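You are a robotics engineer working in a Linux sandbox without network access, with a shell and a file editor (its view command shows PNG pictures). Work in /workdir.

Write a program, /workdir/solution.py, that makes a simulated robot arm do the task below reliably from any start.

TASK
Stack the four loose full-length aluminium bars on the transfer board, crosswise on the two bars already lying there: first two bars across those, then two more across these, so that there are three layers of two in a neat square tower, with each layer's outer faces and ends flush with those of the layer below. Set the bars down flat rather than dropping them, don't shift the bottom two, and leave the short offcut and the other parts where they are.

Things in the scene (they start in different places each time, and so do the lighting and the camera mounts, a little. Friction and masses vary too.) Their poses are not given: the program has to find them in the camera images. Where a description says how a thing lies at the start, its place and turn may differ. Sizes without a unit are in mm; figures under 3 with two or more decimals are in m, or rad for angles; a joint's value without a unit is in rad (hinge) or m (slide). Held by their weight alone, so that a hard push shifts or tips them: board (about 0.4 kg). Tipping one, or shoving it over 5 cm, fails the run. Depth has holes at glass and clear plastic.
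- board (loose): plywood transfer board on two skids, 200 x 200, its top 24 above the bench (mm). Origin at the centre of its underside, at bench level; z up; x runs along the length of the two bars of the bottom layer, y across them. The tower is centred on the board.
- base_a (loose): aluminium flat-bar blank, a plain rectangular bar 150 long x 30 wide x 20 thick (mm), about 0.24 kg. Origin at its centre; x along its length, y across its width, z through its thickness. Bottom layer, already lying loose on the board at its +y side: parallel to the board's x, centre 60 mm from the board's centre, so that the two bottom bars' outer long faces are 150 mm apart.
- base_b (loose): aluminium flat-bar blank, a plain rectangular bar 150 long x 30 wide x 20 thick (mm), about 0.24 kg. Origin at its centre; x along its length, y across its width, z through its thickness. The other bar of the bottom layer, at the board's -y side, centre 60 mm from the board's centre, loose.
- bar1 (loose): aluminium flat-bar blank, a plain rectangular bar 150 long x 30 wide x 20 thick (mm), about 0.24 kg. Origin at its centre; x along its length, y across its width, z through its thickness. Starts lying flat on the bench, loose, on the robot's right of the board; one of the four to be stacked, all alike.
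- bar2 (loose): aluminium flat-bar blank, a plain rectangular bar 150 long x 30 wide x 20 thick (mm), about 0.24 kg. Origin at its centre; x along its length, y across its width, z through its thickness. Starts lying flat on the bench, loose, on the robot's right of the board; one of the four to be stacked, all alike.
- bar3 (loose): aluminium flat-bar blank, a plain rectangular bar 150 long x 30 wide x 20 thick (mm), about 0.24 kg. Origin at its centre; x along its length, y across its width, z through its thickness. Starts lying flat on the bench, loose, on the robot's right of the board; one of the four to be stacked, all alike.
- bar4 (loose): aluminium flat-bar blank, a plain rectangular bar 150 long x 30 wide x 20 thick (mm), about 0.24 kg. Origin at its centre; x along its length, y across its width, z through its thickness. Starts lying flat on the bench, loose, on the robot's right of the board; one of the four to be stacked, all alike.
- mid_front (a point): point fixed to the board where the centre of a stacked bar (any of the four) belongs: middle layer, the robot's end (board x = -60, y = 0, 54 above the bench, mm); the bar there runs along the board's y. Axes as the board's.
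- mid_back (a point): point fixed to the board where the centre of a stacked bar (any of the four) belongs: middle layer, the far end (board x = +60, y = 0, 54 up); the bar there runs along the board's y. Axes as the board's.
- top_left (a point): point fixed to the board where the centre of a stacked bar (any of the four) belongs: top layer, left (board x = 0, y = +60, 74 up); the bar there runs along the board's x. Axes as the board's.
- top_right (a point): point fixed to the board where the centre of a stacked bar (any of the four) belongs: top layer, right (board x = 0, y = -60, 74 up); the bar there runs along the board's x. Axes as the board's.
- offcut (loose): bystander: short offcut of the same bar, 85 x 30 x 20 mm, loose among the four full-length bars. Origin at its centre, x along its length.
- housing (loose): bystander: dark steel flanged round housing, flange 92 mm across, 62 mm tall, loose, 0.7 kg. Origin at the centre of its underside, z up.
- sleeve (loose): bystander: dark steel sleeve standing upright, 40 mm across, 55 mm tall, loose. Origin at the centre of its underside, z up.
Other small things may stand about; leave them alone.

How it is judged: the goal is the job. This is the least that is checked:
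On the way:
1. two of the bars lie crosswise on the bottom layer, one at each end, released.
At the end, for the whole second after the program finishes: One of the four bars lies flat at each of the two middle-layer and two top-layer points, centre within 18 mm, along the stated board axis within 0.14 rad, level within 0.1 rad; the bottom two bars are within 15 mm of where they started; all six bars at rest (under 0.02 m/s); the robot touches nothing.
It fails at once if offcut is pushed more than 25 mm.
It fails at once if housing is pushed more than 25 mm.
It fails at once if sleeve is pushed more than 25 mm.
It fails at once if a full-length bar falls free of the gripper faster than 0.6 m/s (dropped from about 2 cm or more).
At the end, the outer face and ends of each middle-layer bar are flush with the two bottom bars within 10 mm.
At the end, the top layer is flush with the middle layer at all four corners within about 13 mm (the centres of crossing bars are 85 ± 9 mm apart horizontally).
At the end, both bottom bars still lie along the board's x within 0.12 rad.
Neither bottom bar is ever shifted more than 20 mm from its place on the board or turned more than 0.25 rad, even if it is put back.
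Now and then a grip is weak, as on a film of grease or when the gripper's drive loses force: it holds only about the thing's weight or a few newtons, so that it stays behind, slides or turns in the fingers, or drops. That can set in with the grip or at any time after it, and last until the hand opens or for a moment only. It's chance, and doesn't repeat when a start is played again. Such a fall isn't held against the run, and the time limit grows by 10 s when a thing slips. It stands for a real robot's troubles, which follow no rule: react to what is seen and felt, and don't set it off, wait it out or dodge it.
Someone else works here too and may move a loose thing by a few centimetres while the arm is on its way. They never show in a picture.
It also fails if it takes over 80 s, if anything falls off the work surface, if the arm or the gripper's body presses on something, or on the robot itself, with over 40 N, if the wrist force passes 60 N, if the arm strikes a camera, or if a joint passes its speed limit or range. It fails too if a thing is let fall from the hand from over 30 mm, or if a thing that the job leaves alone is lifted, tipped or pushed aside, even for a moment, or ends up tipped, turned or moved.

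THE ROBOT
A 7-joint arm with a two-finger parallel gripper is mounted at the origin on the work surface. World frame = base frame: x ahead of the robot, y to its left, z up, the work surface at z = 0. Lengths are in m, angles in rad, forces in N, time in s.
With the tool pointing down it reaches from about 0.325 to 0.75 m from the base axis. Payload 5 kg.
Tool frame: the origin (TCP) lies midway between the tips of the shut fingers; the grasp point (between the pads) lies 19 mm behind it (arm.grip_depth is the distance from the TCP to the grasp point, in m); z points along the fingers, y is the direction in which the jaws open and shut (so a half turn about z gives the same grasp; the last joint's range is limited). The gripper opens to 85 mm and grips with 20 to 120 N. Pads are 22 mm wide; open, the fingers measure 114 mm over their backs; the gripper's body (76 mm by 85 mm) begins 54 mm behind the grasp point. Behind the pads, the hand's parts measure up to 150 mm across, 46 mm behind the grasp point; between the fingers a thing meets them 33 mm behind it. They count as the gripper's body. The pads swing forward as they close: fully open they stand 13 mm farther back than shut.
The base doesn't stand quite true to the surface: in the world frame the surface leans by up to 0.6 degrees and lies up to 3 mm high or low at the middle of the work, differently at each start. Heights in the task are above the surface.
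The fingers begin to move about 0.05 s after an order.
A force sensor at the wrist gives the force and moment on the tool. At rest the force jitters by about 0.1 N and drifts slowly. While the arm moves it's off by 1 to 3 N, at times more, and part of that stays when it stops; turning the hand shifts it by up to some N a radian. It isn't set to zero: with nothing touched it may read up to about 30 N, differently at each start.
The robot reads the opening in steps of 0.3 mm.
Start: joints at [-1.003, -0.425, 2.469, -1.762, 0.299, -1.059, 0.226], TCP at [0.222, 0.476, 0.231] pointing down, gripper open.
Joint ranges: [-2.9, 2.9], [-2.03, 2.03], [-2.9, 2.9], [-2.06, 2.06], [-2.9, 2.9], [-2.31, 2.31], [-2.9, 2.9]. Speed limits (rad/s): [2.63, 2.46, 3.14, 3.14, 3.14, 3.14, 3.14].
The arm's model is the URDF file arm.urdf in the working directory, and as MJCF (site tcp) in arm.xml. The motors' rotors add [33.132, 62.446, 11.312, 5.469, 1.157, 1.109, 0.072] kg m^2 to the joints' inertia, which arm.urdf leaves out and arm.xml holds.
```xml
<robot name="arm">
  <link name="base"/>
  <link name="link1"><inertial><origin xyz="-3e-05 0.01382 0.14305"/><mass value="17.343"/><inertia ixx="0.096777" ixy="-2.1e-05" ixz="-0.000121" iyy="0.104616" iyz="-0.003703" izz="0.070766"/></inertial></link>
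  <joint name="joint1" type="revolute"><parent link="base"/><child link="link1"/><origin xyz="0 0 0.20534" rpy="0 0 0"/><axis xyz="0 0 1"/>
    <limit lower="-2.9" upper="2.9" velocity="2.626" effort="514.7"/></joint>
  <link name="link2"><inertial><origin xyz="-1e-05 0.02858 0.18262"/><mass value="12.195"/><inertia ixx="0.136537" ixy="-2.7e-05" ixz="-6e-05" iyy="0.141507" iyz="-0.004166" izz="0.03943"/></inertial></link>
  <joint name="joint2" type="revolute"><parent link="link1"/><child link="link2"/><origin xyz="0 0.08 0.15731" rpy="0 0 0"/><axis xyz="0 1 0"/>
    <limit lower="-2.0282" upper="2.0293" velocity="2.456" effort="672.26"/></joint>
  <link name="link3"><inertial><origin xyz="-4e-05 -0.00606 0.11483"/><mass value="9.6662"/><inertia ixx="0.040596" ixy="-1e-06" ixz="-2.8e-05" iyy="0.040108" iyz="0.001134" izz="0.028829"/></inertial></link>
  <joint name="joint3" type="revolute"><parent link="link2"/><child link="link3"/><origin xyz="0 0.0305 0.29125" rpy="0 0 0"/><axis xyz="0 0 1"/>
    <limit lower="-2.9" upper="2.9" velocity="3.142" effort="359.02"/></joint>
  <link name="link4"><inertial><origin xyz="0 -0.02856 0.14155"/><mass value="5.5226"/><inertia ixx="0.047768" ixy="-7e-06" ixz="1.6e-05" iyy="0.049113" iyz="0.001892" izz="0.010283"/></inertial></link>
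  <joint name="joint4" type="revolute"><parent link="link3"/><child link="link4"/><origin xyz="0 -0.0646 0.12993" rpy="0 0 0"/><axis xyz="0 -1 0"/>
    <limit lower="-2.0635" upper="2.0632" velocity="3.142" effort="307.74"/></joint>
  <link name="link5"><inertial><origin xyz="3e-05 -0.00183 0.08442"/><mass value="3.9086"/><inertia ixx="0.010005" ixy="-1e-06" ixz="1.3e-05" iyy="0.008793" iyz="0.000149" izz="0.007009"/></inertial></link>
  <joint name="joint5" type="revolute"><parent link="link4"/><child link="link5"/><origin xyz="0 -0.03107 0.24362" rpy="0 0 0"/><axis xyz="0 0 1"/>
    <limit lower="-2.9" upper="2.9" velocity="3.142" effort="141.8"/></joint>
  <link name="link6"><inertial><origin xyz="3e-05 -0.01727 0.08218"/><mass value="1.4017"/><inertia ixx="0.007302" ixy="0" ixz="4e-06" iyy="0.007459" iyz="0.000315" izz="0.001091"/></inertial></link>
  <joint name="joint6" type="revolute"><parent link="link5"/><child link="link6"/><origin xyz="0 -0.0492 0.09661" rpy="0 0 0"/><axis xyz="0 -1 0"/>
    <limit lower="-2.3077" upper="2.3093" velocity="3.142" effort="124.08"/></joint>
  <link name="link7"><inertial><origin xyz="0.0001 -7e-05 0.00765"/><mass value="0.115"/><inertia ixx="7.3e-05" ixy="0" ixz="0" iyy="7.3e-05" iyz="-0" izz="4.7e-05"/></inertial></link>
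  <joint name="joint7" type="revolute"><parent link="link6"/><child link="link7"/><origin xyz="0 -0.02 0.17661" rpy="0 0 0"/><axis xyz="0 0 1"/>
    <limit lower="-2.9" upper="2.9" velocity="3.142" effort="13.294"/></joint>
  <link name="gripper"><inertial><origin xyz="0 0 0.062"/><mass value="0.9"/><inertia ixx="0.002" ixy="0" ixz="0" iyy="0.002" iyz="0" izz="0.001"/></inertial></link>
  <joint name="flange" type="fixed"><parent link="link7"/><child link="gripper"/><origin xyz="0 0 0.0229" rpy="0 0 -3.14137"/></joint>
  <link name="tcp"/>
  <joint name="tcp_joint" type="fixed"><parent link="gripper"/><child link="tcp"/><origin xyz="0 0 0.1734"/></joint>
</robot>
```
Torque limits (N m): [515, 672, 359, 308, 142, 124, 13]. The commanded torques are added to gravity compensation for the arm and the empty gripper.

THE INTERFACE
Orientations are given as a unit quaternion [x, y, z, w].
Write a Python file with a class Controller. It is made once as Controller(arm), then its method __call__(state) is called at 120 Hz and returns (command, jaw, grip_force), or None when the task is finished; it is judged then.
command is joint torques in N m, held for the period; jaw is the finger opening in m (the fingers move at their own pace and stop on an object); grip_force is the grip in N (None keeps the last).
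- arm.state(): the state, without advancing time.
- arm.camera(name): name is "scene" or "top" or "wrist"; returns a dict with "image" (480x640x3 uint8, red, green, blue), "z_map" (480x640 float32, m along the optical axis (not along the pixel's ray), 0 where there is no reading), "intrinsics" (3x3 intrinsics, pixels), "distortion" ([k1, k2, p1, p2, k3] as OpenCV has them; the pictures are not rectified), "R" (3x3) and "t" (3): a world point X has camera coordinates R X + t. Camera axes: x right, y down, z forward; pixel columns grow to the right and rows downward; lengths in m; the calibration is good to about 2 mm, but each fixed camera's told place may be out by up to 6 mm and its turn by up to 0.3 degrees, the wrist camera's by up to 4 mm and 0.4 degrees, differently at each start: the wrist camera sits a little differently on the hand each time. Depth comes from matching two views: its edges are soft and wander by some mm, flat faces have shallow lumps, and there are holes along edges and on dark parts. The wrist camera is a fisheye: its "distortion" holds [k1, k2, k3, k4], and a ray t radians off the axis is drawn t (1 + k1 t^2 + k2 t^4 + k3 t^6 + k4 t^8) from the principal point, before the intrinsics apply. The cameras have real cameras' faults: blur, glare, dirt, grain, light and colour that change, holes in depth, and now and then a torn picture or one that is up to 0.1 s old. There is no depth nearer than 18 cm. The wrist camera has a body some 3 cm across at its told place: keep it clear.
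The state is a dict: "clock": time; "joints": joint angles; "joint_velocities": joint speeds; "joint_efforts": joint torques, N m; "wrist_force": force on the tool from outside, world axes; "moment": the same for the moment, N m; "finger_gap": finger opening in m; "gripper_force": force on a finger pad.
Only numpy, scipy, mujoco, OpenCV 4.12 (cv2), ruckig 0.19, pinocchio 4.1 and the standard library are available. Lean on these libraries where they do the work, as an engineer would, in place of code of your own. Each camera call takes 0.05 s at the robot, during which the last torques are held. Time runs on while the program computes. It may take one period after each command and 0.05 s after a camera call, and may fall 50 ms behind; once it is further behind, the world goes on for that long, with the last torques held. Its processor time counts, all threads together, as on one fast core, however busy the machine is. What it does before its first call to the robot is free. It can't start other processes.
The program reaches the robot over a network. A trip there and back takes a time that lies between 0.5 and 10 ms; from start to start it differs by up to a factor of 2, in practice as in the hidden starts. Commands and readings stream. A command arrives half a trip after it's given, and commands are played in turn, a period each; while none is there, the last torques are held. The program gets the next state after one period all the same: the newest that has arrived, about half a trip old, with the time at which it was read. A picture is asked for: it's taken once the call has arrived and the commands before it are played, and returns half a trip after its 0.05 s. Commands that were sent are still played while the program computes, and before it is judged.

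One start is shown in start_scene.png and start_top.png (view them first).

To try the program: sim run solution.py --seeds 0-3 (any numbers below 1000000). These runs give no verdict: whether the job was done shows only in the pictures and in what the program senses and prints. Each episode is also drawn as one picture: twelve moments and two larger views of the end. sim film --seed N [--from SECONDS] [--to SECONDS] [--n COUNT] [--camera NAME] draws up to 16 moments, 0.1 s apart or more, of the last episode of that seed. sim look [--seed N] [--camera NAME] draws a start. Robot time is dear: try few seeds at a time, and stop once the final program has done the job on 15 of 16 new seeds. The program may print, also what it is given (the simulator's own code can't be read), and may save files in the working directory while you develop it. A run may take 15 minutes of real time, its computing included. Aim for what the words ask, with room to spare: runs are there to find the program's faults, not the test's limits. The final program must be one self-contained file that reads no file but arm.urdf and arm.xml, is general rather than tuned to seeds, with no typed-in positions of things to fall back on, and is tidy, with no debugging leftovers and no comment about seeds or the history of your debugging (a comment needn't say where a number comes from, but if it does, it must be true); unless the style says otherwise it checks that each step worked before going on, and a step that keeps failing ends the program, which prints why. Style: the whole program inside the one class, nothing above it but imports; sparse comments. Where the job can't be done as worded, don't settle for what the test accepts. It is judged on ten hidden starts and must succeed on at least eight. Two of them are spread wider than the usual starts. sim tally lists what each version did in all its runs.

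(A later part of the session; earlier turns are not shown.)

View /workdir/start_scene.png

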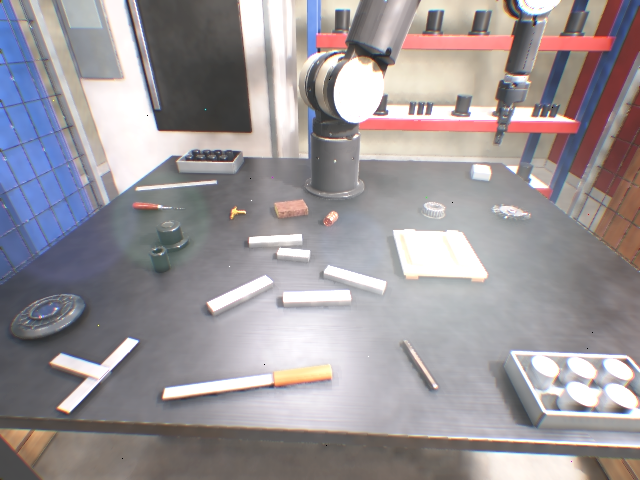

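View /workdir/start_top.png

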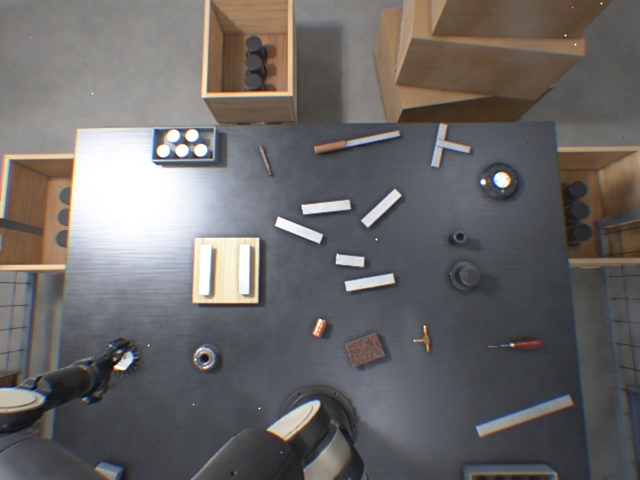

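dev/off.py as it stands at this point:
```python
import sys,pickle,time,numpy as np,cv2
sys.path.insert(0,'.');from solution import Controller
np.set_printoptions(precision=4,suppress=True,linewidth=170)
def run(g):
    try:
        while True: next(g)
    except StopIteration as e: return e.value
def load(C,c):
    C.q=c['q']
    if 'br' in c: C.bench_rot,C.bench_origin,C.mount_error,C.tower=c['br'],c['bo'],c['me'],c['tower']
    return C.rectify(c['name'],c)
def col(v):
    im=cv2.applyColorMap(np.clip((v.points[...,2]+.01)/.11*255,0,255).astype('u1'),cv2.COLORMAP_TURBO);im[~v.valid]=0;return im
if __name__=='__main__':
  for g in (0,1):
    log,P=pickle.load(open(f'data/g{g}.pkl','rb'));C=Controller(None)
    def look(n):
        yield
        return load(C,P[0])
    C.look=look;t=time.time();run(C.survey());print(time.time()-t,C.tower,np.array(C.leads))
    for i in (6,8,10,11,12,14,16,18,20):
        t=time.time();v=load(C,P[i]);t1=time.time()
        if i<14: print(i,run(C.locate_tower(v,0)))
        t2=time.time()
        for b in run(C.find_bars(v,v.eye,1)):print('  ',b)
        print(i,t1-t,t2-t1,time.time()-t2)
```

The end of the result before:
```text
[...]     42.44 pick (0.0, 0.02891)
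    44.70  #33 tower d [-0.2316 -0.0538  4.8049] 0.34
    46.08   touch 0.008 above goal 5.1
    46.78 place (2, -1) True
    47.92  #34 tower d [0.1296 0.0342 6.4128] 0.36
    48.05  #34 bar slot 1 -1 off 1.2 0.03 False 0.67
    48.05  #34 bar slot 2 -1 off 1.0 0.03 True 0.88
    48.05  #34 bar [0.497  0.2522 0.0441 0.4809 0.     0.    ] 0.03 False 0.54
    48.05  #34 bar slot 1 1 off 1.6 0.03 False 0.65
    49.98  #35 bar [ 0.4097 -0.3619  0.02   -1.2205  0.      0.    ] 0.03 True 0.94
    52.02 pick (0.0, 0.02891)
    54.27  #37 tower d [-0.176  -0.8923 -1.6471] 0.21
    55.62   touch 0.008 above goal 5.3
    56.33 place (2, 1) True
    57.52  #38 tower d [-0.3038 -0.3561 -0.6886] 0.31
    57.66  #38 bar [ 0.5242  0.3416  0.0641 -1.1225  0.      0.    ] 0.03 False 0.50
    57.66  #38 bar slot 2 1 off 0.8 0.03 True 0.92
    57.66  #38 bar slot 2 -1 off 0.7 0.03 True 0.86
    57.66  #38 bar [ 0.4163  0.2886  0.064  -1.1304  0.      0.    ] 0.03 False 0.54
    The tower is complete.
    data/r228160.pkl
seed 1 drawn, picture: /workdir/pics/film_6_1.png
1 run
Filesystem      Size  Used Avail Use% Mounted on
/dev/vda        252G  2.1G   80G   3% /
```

```bash
cd /workdir; cat > dev/show.py <<'E'
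from off import *
n=sys.argv[1];C=Controller(None);rows=[]
for i in sys.argv[2:]:
    c=pickle.load(open(f'data/r{n}_{i}.pkl','rb'));v=load(C,c)
    rows.append(np.hstack([c['image'][...,::-1],col(v)]))
cv2.imwrite('m.png',np.vstack(rows))
E
python dev/show.py 228160 4 5 37 38
python - <<'E'
import pickle,numpy as np
np.set_printoptions(precision=2,suppress=True,linewidth=200)
L,_=pickle.load(open('data/r228160.pkl','rb'))
for r in L[(L[:,0]>5.9)&(L[:,0]<11.5)][::6]: print('%.2f'%r[0],(r[1:8]-r[15:22])*1e3,r[36:39],r[39:42]*100,r[42]*1e3,r[43].round(1))
E
```

View /workdir/m.png

View /workdir/pics/film_6_1.png

```text
5.91 [ 0.24 -0.27 -0.05 -0.12  0.26  0.2  -0.13] [-6.75 -3.18 -5.98] [-4.48  2.08 -8.71] 59.885 0.0
5.96 [ 0.05 -0.18 -0.08 -0.2   0.17  0.17 -0.03] [-6.6  -3.59 -5.45] [-1.93  0.71 -8.68] 59.885 0.0
6.01 [-0.13  0.06 -0.17 -0.27 -0.06  0.18 -0.2 ] [-6.44 -2.88 -4.34] [ 3.    0.82 -8.58] 59.885 0.0
6.06 [-0.15  0.1  -0.21 -0.28 -0.06  0.18 -0.2 ] [-6.22 -2.73 -4.  ] [ 4.86  1.37 -8.15] 59.885 0.0
6.11 [-0.19  0.09 -0.18 -0.27 -0.05  0.18 -0.24] [-6.26 -2.58 -3.96] [ 4.98  0.8  -8.87] 59.885 0.0
6.16 [-0.17  0.08 -0.18 -0.28 -0.04  0.15 -0.22] [-6.1  -2.66 -4.  ] [ 5.52  0.46 -7.96] 59.885 0.0
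6.26 [-0.17  0.16 -0.17 -0.33 -0.05  0.24 -0.18] [-6.17 -2.54 -3.77] [ 4.23 -0.45 -9.  ] 59.885 0.0
6.31 [-0.18  0.2  -0.23 -0.24 -0.27  0.21  0.24] [-6.12 -2.55 -3.28] [ 5.95  0.38 -8.91] 59.885 0.0
6.36 [-0.11  0.12 -0.25  0.03  0.   -0.13  0.97] [-6.1  -2.24 -2.61] [ 5.53 -0.08 -8.26] 59.885 0.0
6.41 [-0.01 -0.02 -0.17  0.33  0.19 -0.29  0.94] [-5.51 -1.89 -2.42] [ 4.89  0.75 -7.6 ] 59.885 0.0
6.46 [ 0.12 -0.18 -0.07  0.36  0.2  -0.27  0.66] [-5.66 -2.74 -4.28] [ 5.45  0.01 -7.46] 59.885 0.0
6.51 [ 0.17 -0.26  0.02  0.3   0.19 -0.2   0.43] [-5.68 -3.06 -4.28] [ 3.44  0.73 -8.28] 59.885 0.0
6.56 [ 0.17 -0.28  0.05  0.18  0.12 -0.12  0.25] [-6.1  -1.77 -4.72] [ 5.94  1.11 -8.71] 59.885 0.0
6.61 [ 0.1  -0.3   0.06  0.13  0.08 -0.08  0.19] [-6.18 -2.57 -6.16] [ 5.13  0.99 -7.79] 59.885 0.0
6.66 [-0.01 -0.06  0.01  0.01  0.01  0.01  0.11] [-6.12 -2.63 -5.02] [ 5.11  1.28 -8.75] 59.885 0.0
6.71 [-0.03  0.2  -0.07 -0.14 -0.06  0.08  0.19] [-6.28 -2.67 -3.97] [ 4.38  0.64 -9.13] 59.885 0.0
6.76 [-0.06  0.23 -0.04 -0.16 -0.08  0.12  0.21] [-6.1  -2.5  -3.75] [ 5.7   0.38 -8.12] 59.885 0.0
6.81 [-0.08  0.32 -0.01 -0.28 -0.27  0.27  0.42] [-5.84 -2.26 -3.28] [ 4.45 -0.24 -8.68] 59.885 0.0
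6.86 [-0.02  0.1  -0.07 -0.15 -0.06  0.    0.16] [-5.64 -2.15 -3.92] [ 2.99  0.4  -7.98] 59.885 0.0
6.91 [-0.03 -0.11 -0.11  0.08  0.14 -0.23 -0.2 ] [-6.25 -2.66 -4.44] [ 5.45  0.81 -7.54] 59.885 0.0
6.96 [-0.02 -0.11 -0.1   0.19  0.2  -0.19 -0.23] [-6.32 -2.23 -3.67] [ 4.99  0.47 -7.48] 59.885 0.0
7.01 [-0.06 -0.1  -0.07  0.14  0.13 -0.07 -0.18] [-6.   -2.74 -4.  ] [ 4.13  0.55 -7.87] 59.885 0.0
7.06 [-0.03 -0.06 -0.01  0.1   0.06 -0.07 -0.11] [-5.73 -2.92 -4.26] [ 4.55  0.71 -6.89] 59.885 0.0
7.11 [-0.04 -0.02  0.03  0.04  0.02 -0.01 -0.08] [-6.27 -2.   -3.71] [ 4.82 -0.3  -8.36] 59.885 0.0
7.16 [-0.06 -0.06  0.05  0.08  0.02 -0.06 -0.05] [-6.37 -1.99 -4.53] [ 4.71  0.69 -7.92] 59.885 0.0
7.21 [-0.05 -0.14  0.   -0.01  0.03 -0.02  0.08] [-6.25 -2.8  -4.72] [ 4.17  1.44 -7.74] 59.885 0.0
7.26 [-0.03  0.06  0.01 -0.07 -0.06  0.04  0.11] [-6.06 -2.73 -3.87] [ 4.66  0.81 -8.56] 59.885 0.0
7.31 [-0.05  0.07 -0.   -0.08 -0.05  0.05  0.13] [-6.01 -2.62 -3.88] [ 4.87 -0.52 -8.52] 59.59 0.0
7.36 [-0.05  0.07 -0.02 -0.06 -0.07  0.04  0.13] [-6.15 -2.74 -4.01] [ 4.69 -0.19 -7.38] 52.80500000000001 0.0
7.41 [-0.08  0.07  0.02 -0.07 -0.06  0.07  0.12] [-6.1  -2.76 -3.99] [ 5.38  1.25 -9.48] 45.43000000000001 0.0
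7.46 [-0.    0.06  0.02 -0.05 -0.06  0.04  0.13] [-6.08 -2.76 -3.93] [ 4.65  0.83 -8.91] 38.055 0.0
7.51 [-0.02  0.05  0.03 -0.07 -0.07  0.01  0.11] [-6.19 -2.77 -3.94] [ 5.2  -0.18 -8.22] 30.385 0.0
7.56 [-0.01  0.25  0.02 -0.23 -0.06  0.06  0.16] [-7.13 -1.18 16.83] [ 35.99  20.93 -10.85] 28.91 45.3
7.61 [-0.02  0.22  0.03 -0.2  -0.05  0.06  0.12] [-6.95 -1.48 18.42] [25.17 19.66 -9.49] 28.91 45.4
7.66 [ 0.02  0.03  0.01 -0.05  0.12 -0.34  0.02] [-6.02 -2.   -2.18] [20.09 -5.53 -8.67] 28.91 44.2
7.71 [ 0.05 -0.26  0.03  0.36  0.7  -0.87 -0.68] [-5.67 -2.58 -7.15] [ 4.77 -1.6  -8.02] 28.91 44.8
7.76 [ 0.14 -0.36  0.13  0.79  0.82 -0.91 -1.13] [-5.78 -3.32 -6.74] [ 4.76 -0.14 -7.73] 28.91 44.8
7.81 [ 0.38 -0.33  0.32  0.85  0.55 -0.74 -0.89] [-6.4  -2.2  -7.16] [ 5.34  0.73 -7.66] 28.91 44.8
7.86 [ 0.55 -0.2   0.52  0.69  0.33 -0.55 -0.62] [-6.5  -2.66 -7.73] [ 2.39  0.87 -8.78] 28.91 44.8
7.91 [ 0.55 -0.06  0.64  0.5   0.23 -0.39 -0.38] [-6.51 -3.03 -6.35] [ 3.5   1.55 -8.89] 28.91 44.8
7.96 [ 0.48  0.05  0.55  0.34  0.15 -0.25 -0.24] [-5.2  -1.92 -5.84] [ 3.09 -0.33 -7.82] 28.91 44.8
8.01 [ 0.34  0.06  0.47  0.19  0.11 -0.13 -0.13] [-6.62 -1.91 -5.55] [ 7.21  0.09 -8.61] 28.91 44.8
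8.06 [ 0.26 -0.01  0.35  0.1   0.09 -0.09 -0.07] [-6.47 -1.27 -5.7 ] [ 3.45 -1.68 -8.05] 28.91 44.8
8.11 [ 0.29 -0.03 -0.09 -0.04  0.18 -0.   -0.03] [-5.29 -3.14 -4.98] [-3.12 -5.16 -8.41] 28.91 44.8
8.16 [ 0.34 -0.15 -0.42 -0.28  0.19  0.03 -0.04] [-4.15 -4.08 -5.38] [-7.19 -8.92 -7.39] 28.91 44.8
8.21 [ 0.31 -0.21 -0.5  -0.4   0.15  0.51 -0.05] [-4.67 -3.22 -6.45] [ -8.27 -11.36  -8.24] 28.91 44.8
8.26 [ 0.23 -0.21 -0.38 -0.32  0.17  0.77 -0.01] [-5.15 -4.61 -6.23] [ -8.56 -10.01  -8.12] 28.91 44.8
8.31 [ 0.2  -0.14 -0.34 -0.26  0.11  0.73 -0.07] [-5.8  -3.22 -6.23] [-6.03 -9.54 -8.62] 28.91 44.8
8.36 [ 0.27 -0.05 -0.32 -0.22  0.09  0.6  -0.07] [-5.71 -4.3  -6.77] [-8.68 -9.02 -8.13] 28.91 44.9
8.41 [ 0.29  0.08 -0.33 -0.27  0.09  0.54 -0.08] [-3.67 -4.97 -5.75] [-8.24 -8.72 -9.12] 28.91 44.9
8.46 [ 0.39  0.09 -0.33 -0.23  0.15  0.38 -0.1 ] [-4.6  -4.47 -7.15] [ -8.13 -10.22  -9.45] 28.91 44.9
8.51 [ 0.26  0.12 -0.29 -0.13  0.09  0.31 -0.03] [-5.14 -4.26 -7.04] [ -2.97  -4.98 -10.04] 28.91 44.9
8.56 [ 0.2   0.1  -0.23 -0.12  0.05  0.22 -0.01] [-6.43 -2.8  -7.14] [ 2.64 -0.46 -9.91] 28.91 44.9
8.61 [ 0.22  0.06 -0.24 -0.09 -0.    0.13 -0.01] [-6.52 -2.18 -7.76] [  6.63   3.18 -10.74] 28.91 44.9
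8.66 [ 0.16  0.04 -0.16 -0.08 -0.01  0.06  0.  ] [-8.04 -2.81 -7.27] [ 10.37   7.08 -10.68] 28.91 44.9
8.71 [ 0.1   0.02 -0.12 -0.02 -0.1   0.    0.11] [-7.32 -3.28 -6.95] [ 14.92  12.42 -10.08] 28.91 44.9
8.76 [ 0.06  0.03 -0.06 -0.02 -0.17 -0.03  0.06] [-6.55 -3.13 -6.81] [ 18.41  14.49 -12.05] 28.91 44.9
8.81 [ 0.14 -0.02 -0.02 -0.   -0.14 -0.06  0.68] [-6.84 -3.7  -6.48] [ 18.21  14.27 -12.04] 28.91 44.9
8.86 [ 0.1  -0.03  0.03  0.06 -0.16 -0.11  0.83] [-7.71 -4.24 -5.7 ] [ 17.48  13.9  -12.31] 28.91 44.9
8.91 [-0.06 -0.04  0.1   0.08 -0.15 -0.09  0.64] [-8.84 -3.76 -7.45] [ 17.34  14.98 -12.4 ] 28.91 44.9
8.96 [-0.16 -0.05  0.15  0.11 -0.22 -0.08  0.41] [-8.31 -3.23 -6.56] [ 17.29  15.84 -11.49] 28.91 44.9
9.01 [-0.24  0.    0.13  0.11 -0.19  0.06  0.22] [-7.76 -3.54 -7.17] [ 18.15  14.65 -10.79] 28.91 44.9
9.06 [-0.25  0.02  0.25  0.03 -0.14  0.28  0.2 ] [-6.62 -4.02 -6.55] [ 12.68  10.41 -11.33] 28.91 44.9
9.11 [-0.23 -0.03  0.21 -0.05  0.06  0.33  0.28] [-6.74 -4.92 -6.31] [  7.35   5.78 -11.81] 28.91 44.9
9.16 [-0.2  -0.06  0.19 -0.11  0.13  0.36  0.34] [-6.29 -5.34 -6.23] [  1.89   1.94 -12.68] 28.91 44.9
9.21 [-0.17 -0.04  0.17 -0.11  0.09  0.32  0.37] [-6.46 -5.21 -6.26] [  2.82   3.21 -12.11] 28.91 44.9
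9.26 [-0.22 -0.06  0.17 -0.11  0.1   0.32  0.34] [-6.44 -5.07 -6.2 ] [  3.75   3.23 -11.59] 28.91 44.9
9.36 [-0.21 -0.07  0.16 -0.12  0.12  0.34  0.35] [-6.47 -5.12 -6.34] [  2.6    4.49 -12.57] 28.91 44.9
9.41 [-0.19  0.16  0.18 -0.22  0.18  0.2   0.3 ] [-6.47 -4.7  -5.54] [  4.09   3.89 -13.2 ] 28.91 44.9
9.46 [-0.15  0.39  0.14 -0.08  0.39 -0.36  0.04] [-6.4  -4.46 -4.86] [  3.96   2.18 -11.36] 28.91 44.9
9.51 [-0.08  0.24 -0.03  0.18  0.13 -0.55 -0.61] [-6.75 -4.63 -5.23] [  3.68   2.6  -11.91] 28.91 44.9
9.56 [-0.03  0.01 -0.19  0.27 -0.18 -0.54 -1.21] [-6.21 -4.2  -5.89] [  4.23   3.9  -12.19] 28.91 44.9
9.61 [ 0.01 -0.11 -0.27  0.25 -0.24 -0.35 -1.1 ] [-7.02 -4.58 -6.74] [  3.04   4.46 -12.26] 28.91 44.9
9.66 [ 0.01 -0.2  -0.29  0.22 -0.23 -0.16 -0.78] [-6.12 -5.18 -7.62] [  4.41   2.51 -11.43] 28.91 44.8
9.71 [ 0.02 -0.14 -0.24  0.16 -0.13 -0.13 -0.55] [-6.35 -4.29 -7.62] [  5.17   3.7  -11.21] 28.91 44.8
9.76 [ 0.04  0.11 -0.25  0.02  0.08  0.04 -0.68] [-6.73 -4.81 -6.75] [  2.     3.62 -12.94] 28.91 44.8
9.81 [ 0.03  0.29 -0.25 -0.07  0.13  0.11 -0.74] [-6.74 -4.72 -5.93] [  4.77   2.16 -11.9 ] 28.91 44.8
9.86 [ 0.01  0.34 -0.22 -0.18  0.12  0.28 -0.75] [-7.06 -4.87 -5.41] [  3.64   6.13 -12.69] 28.91 44.8
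9.91 [ 0.03  0.21 -0.16 -0.21  0.34  0.08 -0.7 ] [-6.9  -4.57 -6.15] [  5.77   2.73 -12.99] 28.91 44.8
9.96 [ 0.06 -0.04 -0.11 -0.02  0.48 -0.19 -0.38] [-6.72 -4.97 -6.7 ] [  3.77   3.92 -11.72] 28.91 44.8
10.01 [ 0.08 -0.08 -0.02  0.05  0.37 -0.18 -0.16] [-6.4  -4.75 -6.46] [  3.83   3.65 -10.91] 28.91 44.8
10.06 [ 0.08 -0.09 -0.01  0.04  0.27 -0.12 -0.05] [-5.99 -4.61 -6.11] [  2.99   2.44 -10.71] 28.91 44.8
10.11 [ 0.04 -0.04 -0.02  0.02  0.21 -0.08 -0.  ] [-6.46 -4.75 -6.01] [  4.15   3.97 -12.3 ] 28.91 44.8
10.16 [ 0.07  0.01 -0.05  0.    0.11 -0.02  0.02] [-6.35 -5.01 -5.92] [  2.86   2.86 -11.16] 28.91 44.8
10.21 [ 0.03  0.01 -0.05 -0.01  0.06  0.01  0.02] [-6.14 -5.   -6.26] [  4.84   3.95 -11.63] 28.91 44.8
10.26 [ 0.05  0.01 -0.03 -0.    0.03 -0.01  0.03] [-6.13 -4.95 -6.03] [  3.82   2.95 -12.17] 28.91 44.8
10.31 [-0.03  0.04 -0.02  0.03  0.05 -0.06  0.05] [-5.87 -4.96 -6.35] [  4.54   3.14 -11.67] 28.91 44.8
10.36 [-0.01  0.02  0.04  0.04 -0.01 -0.01  0.02] [-6.12 -4.83 -6.24] [  4.38   3.94 -11.56] 28.91 44.8
10.41 [-0.01 -0.12 -0.01  0.    0.03 -0.06 -0.05] [-6.41 -4.94 -7.01] [  2.92   3.65 -11.55] 28.91 44.8
10.46 [-0.03 -0.03  0.01 -0.08  0.01 -0.02 -0.07] [-6.13 -4.55 -5.9 ] [  5.74   1.74 -11.45] 28.91 44.8
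10.51 [ 0.    0.03  0.   -0.14  0.11  0.24 -0.07] [-6.21 -4.82 -5.93] [  2.7    4.49 -11.38] 28.91 44.8
10.56 [ 0.02 -0.04  0.   -0.27  0.18  0.14 -0.15] [-6.46 -4.76 -6.59] [  3.73   3.89 -11.23] 28.91 44.8
10.61 [-0.01 -0.02  0.01 -0.33  0.23  0.06 -0.24] [-6.04 -4.76 -6.65] [  2.81   3.09 -11.53] 28.91 44.8
10.66 [-0.02  0.02 -0.01 -0.32  0.34  0.01 -0.3 ] [-6.45 -4.81 -6.43] [  4.08   3.37 -11.63] 28.91 44.8
10.71 [-0.03 -0.   -0.03 -0.21  0.39  0.03 -0.34] [-6.34 -4.83 -6.28] [  4.84   3.43 -11.63] 28.91 44.8
10.76 [-0.06 -0.17  0.05 -0.21  0.4  -0.16 -0.3 ] [-9.89 -3.13 14.51] [ 35.63  72.72 -12.29] 28.91 47.4
10.81 [-0.1  -0.23  0.09 -0.15  0.34 -0.17 -0.29] [-6.17 -4.72 -3.6 ] [  4.57   2.43 -11.75] 33.63 0.0
10.86 [-0.05 -0.16  0.07 -0.16  0.31 -0.2  -0.29] [-6.04 -4.66 -3.68] [  5.14   2.85 -11.07] 41.005 0.0
10.91 [-0.07 -0.17  0.06 -0.15  0.21 -0.19 -0.3 ] [-5.98 -4.76 -3.84] [  4.76   3.88 -10.91] 45.725 0.0
10.96 [-0.04 -0.16  0.09 -0.14  0.16 -0.16 -0.16] [-6.05 -4.69 -3.94] [  3.65   4.29 -10.45] 46.02 0.0
11.01 [-0.06 -0.14  0.11 -0.17  0.16 -0.19 -0.02] [-6.1  -4.8  -4.04] [  3.75   3.09 -11.03] 46.02 0.0
11.06 [-0.05 -0.19  0.07  0.13  0.06 -0.61  0.09] [-6.35 -4.51 -4.56] [  4.94   2.83 -11.21] 46.02 0.0
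11.11 [-0.12 -0.18  0.12  0.7  -0.5  -0.72  0.56] [-6.68 -4.9  -5.38] [  4.68   4.55 -11.89] 46.02 0.0
11.16 [-0.25  0.13  0.27  0.82 -1.51 -0.5   1.42] [-6.44 -4.97 -4.91] [  3.03   4.43 -10.81] 46.02 0.0
11.21 [-0.42  0.37  0.45  0.69 -1.87 -0.34  2.04] [-6.62 -4.9  -3.66] [  4.15   4.32 -11.38] 46.02 0.0
11.26 [-0.57  0.45  0.6   0.48 -1.53 -0.23  1.78] [-5.99 -4.46 -3.02] [  3.9    4.85 -11.6 ] 46.02 0.0
11.31 [-0.63  0.37  0.74  0.32 -1.12 -0.15  1.27] [-6.54 -4.07 -2.51] [  3.79   3.26 -12.09] 46.02 0.0
11.36 [-0.58  0.05  0.76  0.27 -0.98 -0.15  1.13] [-6.05 -4.53 -3.43] [  4.59   3.79 -11.67] 46.02 0.0
11.41 [-0.51 -0.21  0.73  0.32 -1.05 -0.26  1.21] [-6.15 -4.64 -4.25] [  3.93   3.48 -10.86] 46.02 0.0
11.46 [-0.44 -0.26  0.65  0.36 -1.05 -0.38  1.18] [-6.16 -4.61 -4.38] [  4.08   3.88 -11.77] 46.02 0.0
```

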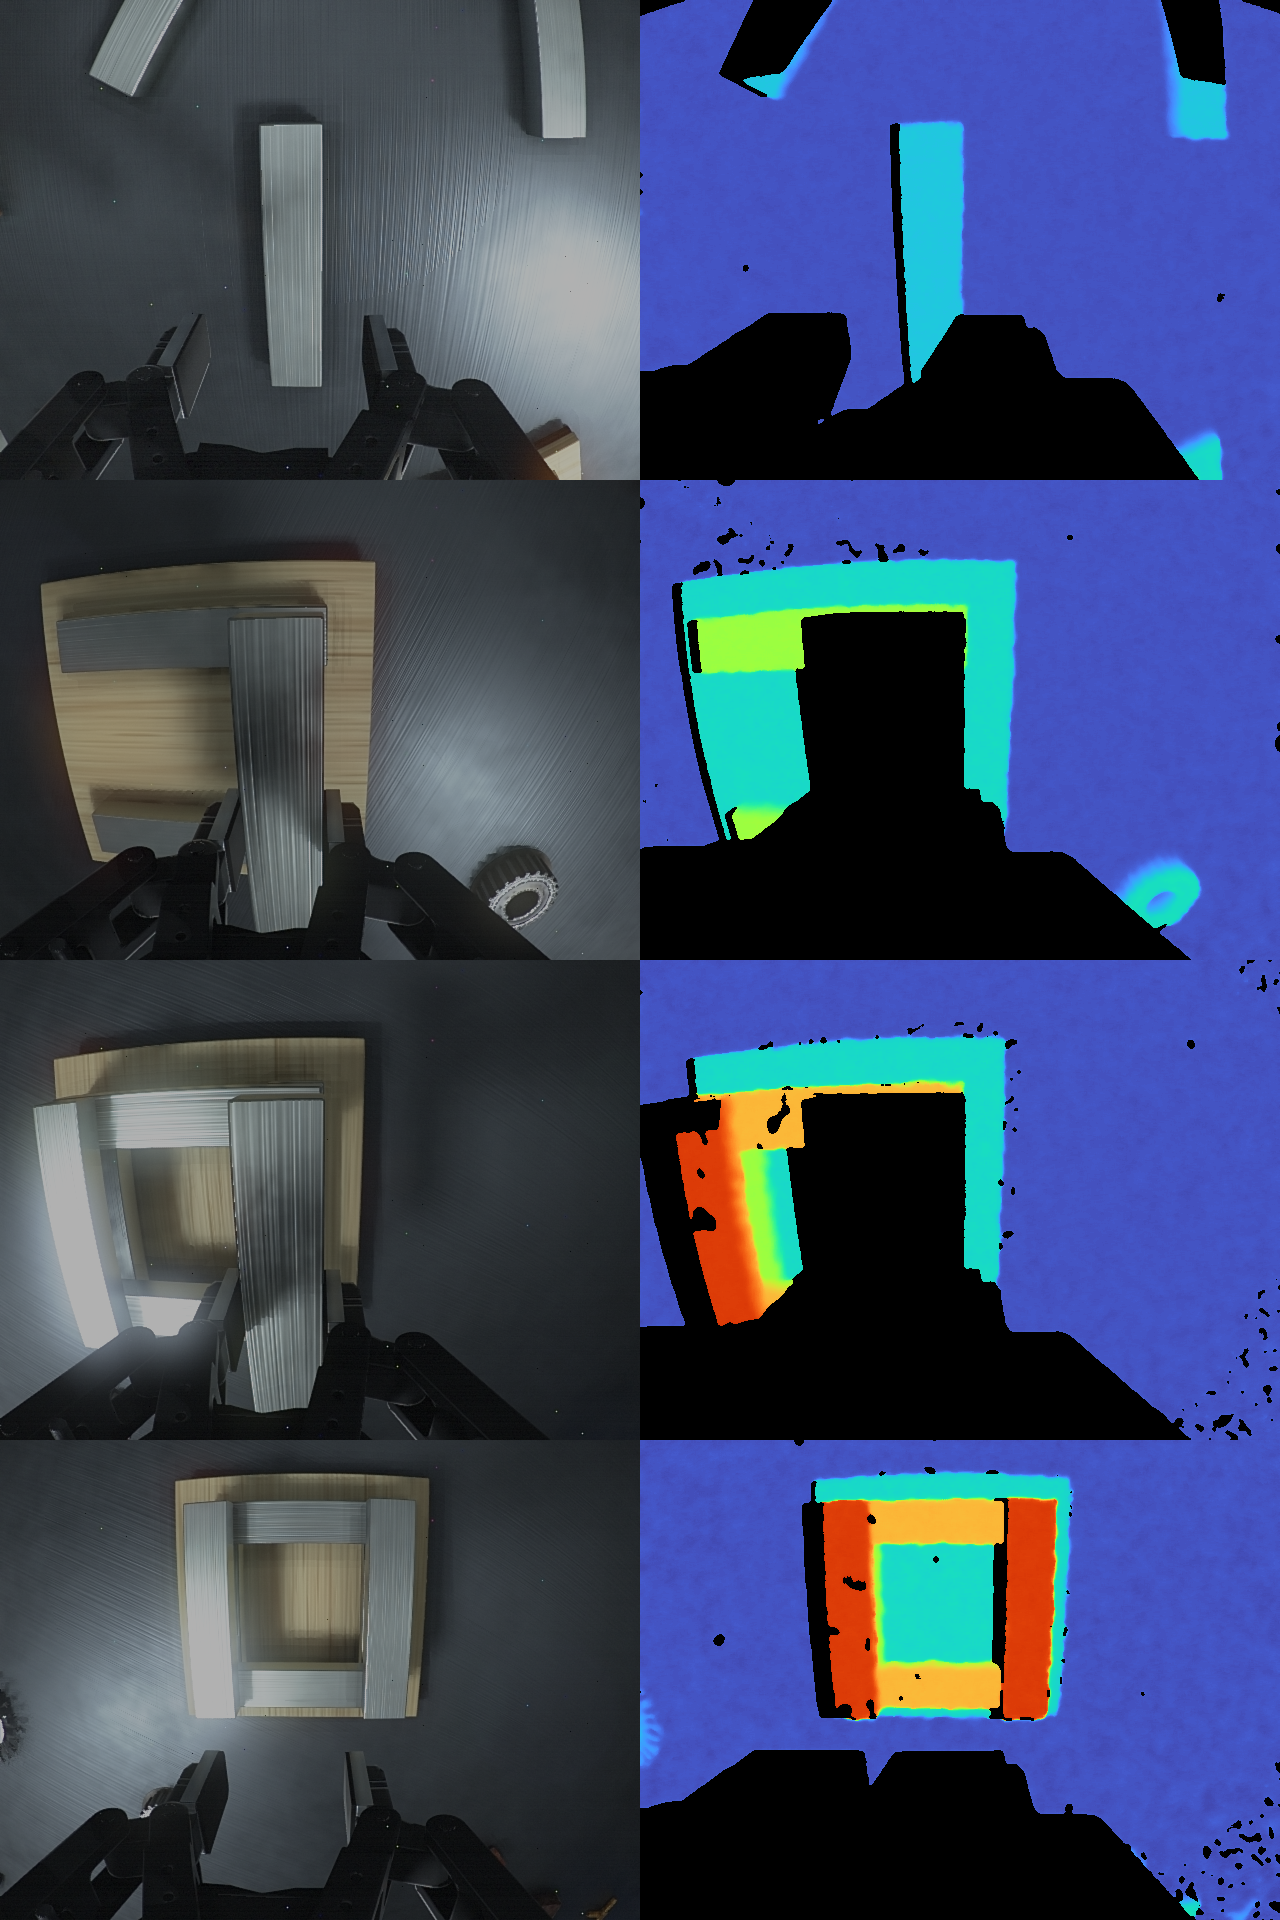

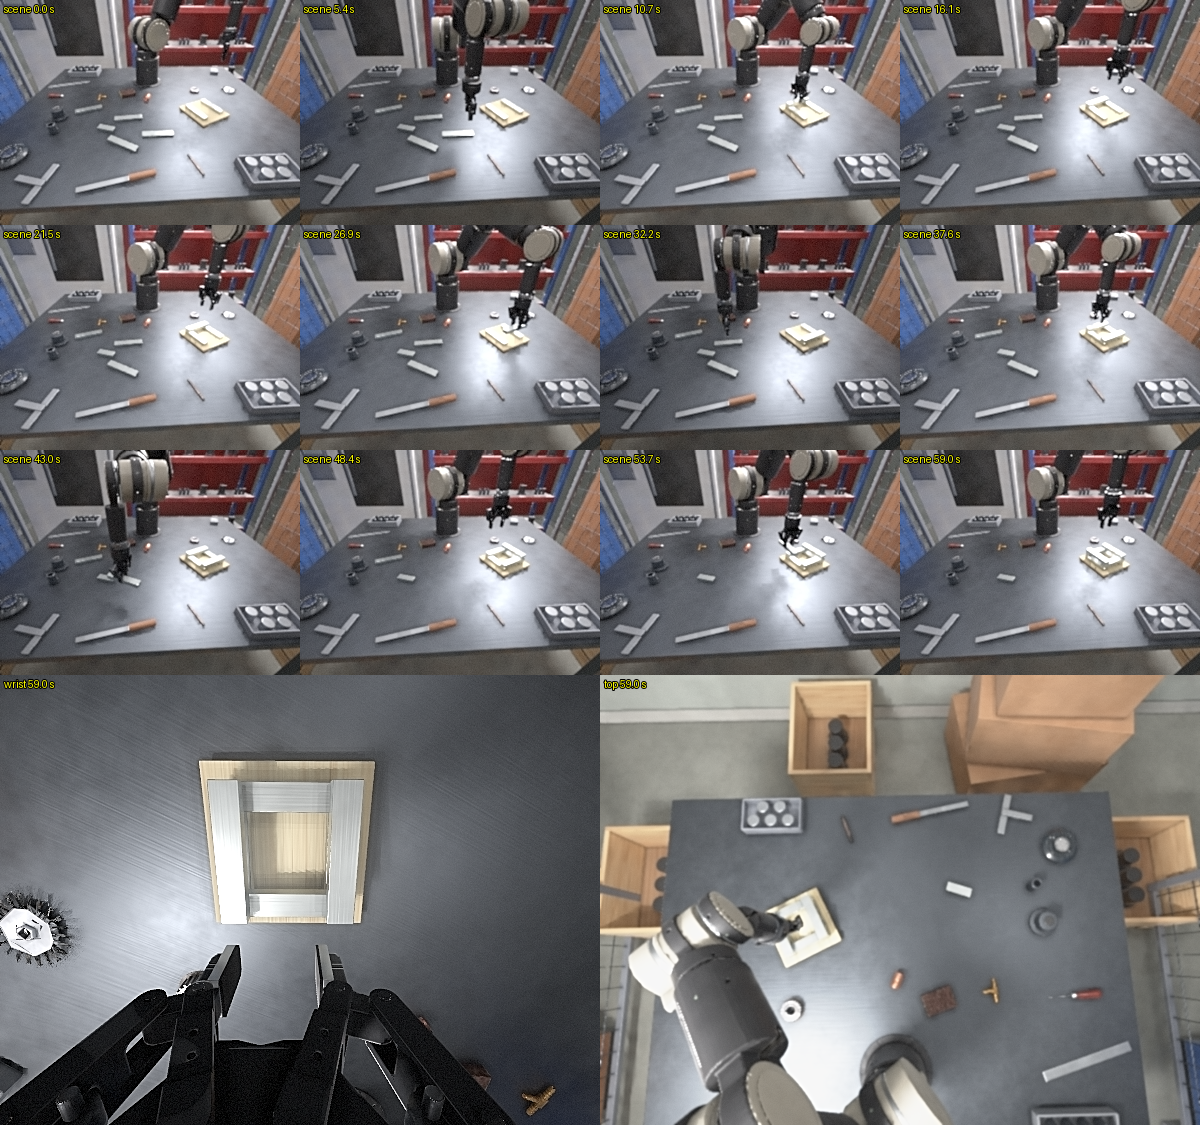

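```bash
cd /workdir; cat > dev/held.py <<'E'
from off import *
C=Controller(None)
for i in (5,25,29,33,37):
    c=pickle.load(open(f'data/r228160_{i}.pkl','rb'));v=load(C,c)
    pose=C.pose();A=C.axes(pose);T=lambda p:(p-pose[:3])@A
    eye=T(v.eye)
    hole=(~v.valid).astype('u1')
    out=[]
    for B in (.045,.05,.055):
      e2=T(v.eye+B*v.rot[:,0]);pts=[]
      for r in range(150,280,4):
        u=np.flatnonzero(v.valid[r,:280])[-1]
        P=T(v.points[r,u-1]);t=(.015-e2[1])/(P[1]-e2[1]);pts.append(e2+t*(P-e2))
      pts=np.array(pts);f=np.polyfit(pts[:,0],pts[:,2],1);out.append((f*1e3,np.std(pts[:,2]-np.polyval(f,pts[:,0]))*1e3))
    print(i,eye,out)
    r=[np.flatnonzero(v.valid[:280,u])[-1] for u in range(250,310,5)]
    P=T(v.points[int(np.median(r)),280]);print('  end',[ (eye+(z-eye[2])/(P[2]-eye[2])*(P-eye))[0] for z in(.0155,-.0045)],r)
E
python dev/held.py
```

```text
5 [ 0.0861 -0.0146  0.1427] [(array([-23.5577,  24.5328]), np.float64(0.6529571777578137)), (array([-10.0187,  20.3786]), np.float64(0.5893142700267344)), (array([ 2.5024, 16.5393]), np.float64(0.5441565212166307))]
  end [np.float64(0.07698476136909414), np.float64(0.07555442760681663)] [np.int64(131), np.int64(131), np.int64(130), np.int64(131), np.int64(131), np.int64(131), np.int64(131), np.int64(131), np.int64(130), np.int64(131), np.int64(131), np.int64(130)]
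25 [ 0.0861 -0.0147  0.1427] [(array([20.385 , 24.0356]), np.float64(0.2143259087752582)), (array([19.7652, 20.1099]), np.float64(0.215555728438293)), (array([19.1827, 16.4191]), np.float64(0.21642117199882233))]
  end [np.float64(0.07671289687230509), np.float64(0.07523551106461762)] [np.int64(123), np.int64(121), np.int64(132), np.int64(133), np.int64(132), np.int64(132), np.int64(132), np.int64(133), np.int64(133), np.int64(133), np.int64(133), np.int64(133)]
29 [ 0.0861 -0.0146  0.1427] [(array([-19.7793,  24.3012]), np.float64(0.7433629430637206)), (array([-6.8814, 20.1729]), np.float64(0.7025204196572266)), (array([ 5.0512, 16.3555]), np.float64(0.680388057058781))]
  end [np.float64(0.07670704723976286), np.float64(0.07523293641811052)] [np.int64(132), np.int64(132), np.int64(132), np.int64(132), np.int64(132), np.int64(132), np.int64(132), np.int64(132), np.int64(132), np.int64(132), np.int64(132), np.int64(132)]
33 [ 0.086  -0.0146  0.1427] [(array([27.8248, 25.2915]), np.float64(0.18993915402210898)), (array([26.9534, 21.1162]), np.float64(0.191627887722296)), (array([26.1298, 17.1694]), np.float64(0.19293072473802358))]
  end [np.float64(0.34485061817446555), np.float64(0.3855445376191329)] [np.int64(122), np.int64(121), np.int64(133), np.int64(133), np.int64(132), np.int64(133), np.int64(132), np.int64(133), np.int64(133), np.int64(133), np.int64(133), np.int64(132)]
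37 [ 0.0861 -0.0146  0.1427] [(array([-70.2795,  28.1571]), np.float64(0.8861735100599091)), (array([-45.1957,  23.09  ]), np.float64(0.672826811864632)), (array([-22.0099,  18.4115]), np.float64(0.4757312874679598))]
  end [np.float64(0.07660805781456631), np.float64(0.07512384141582697)] [np.int64(132), np.int64(132), np.int64(132), np.int64(132), np.int64(132), np.int64(132), np.int64(132), np.int64(132), np.int64(132), np.int64(132), np.int64(131), np.int64(132)]
```

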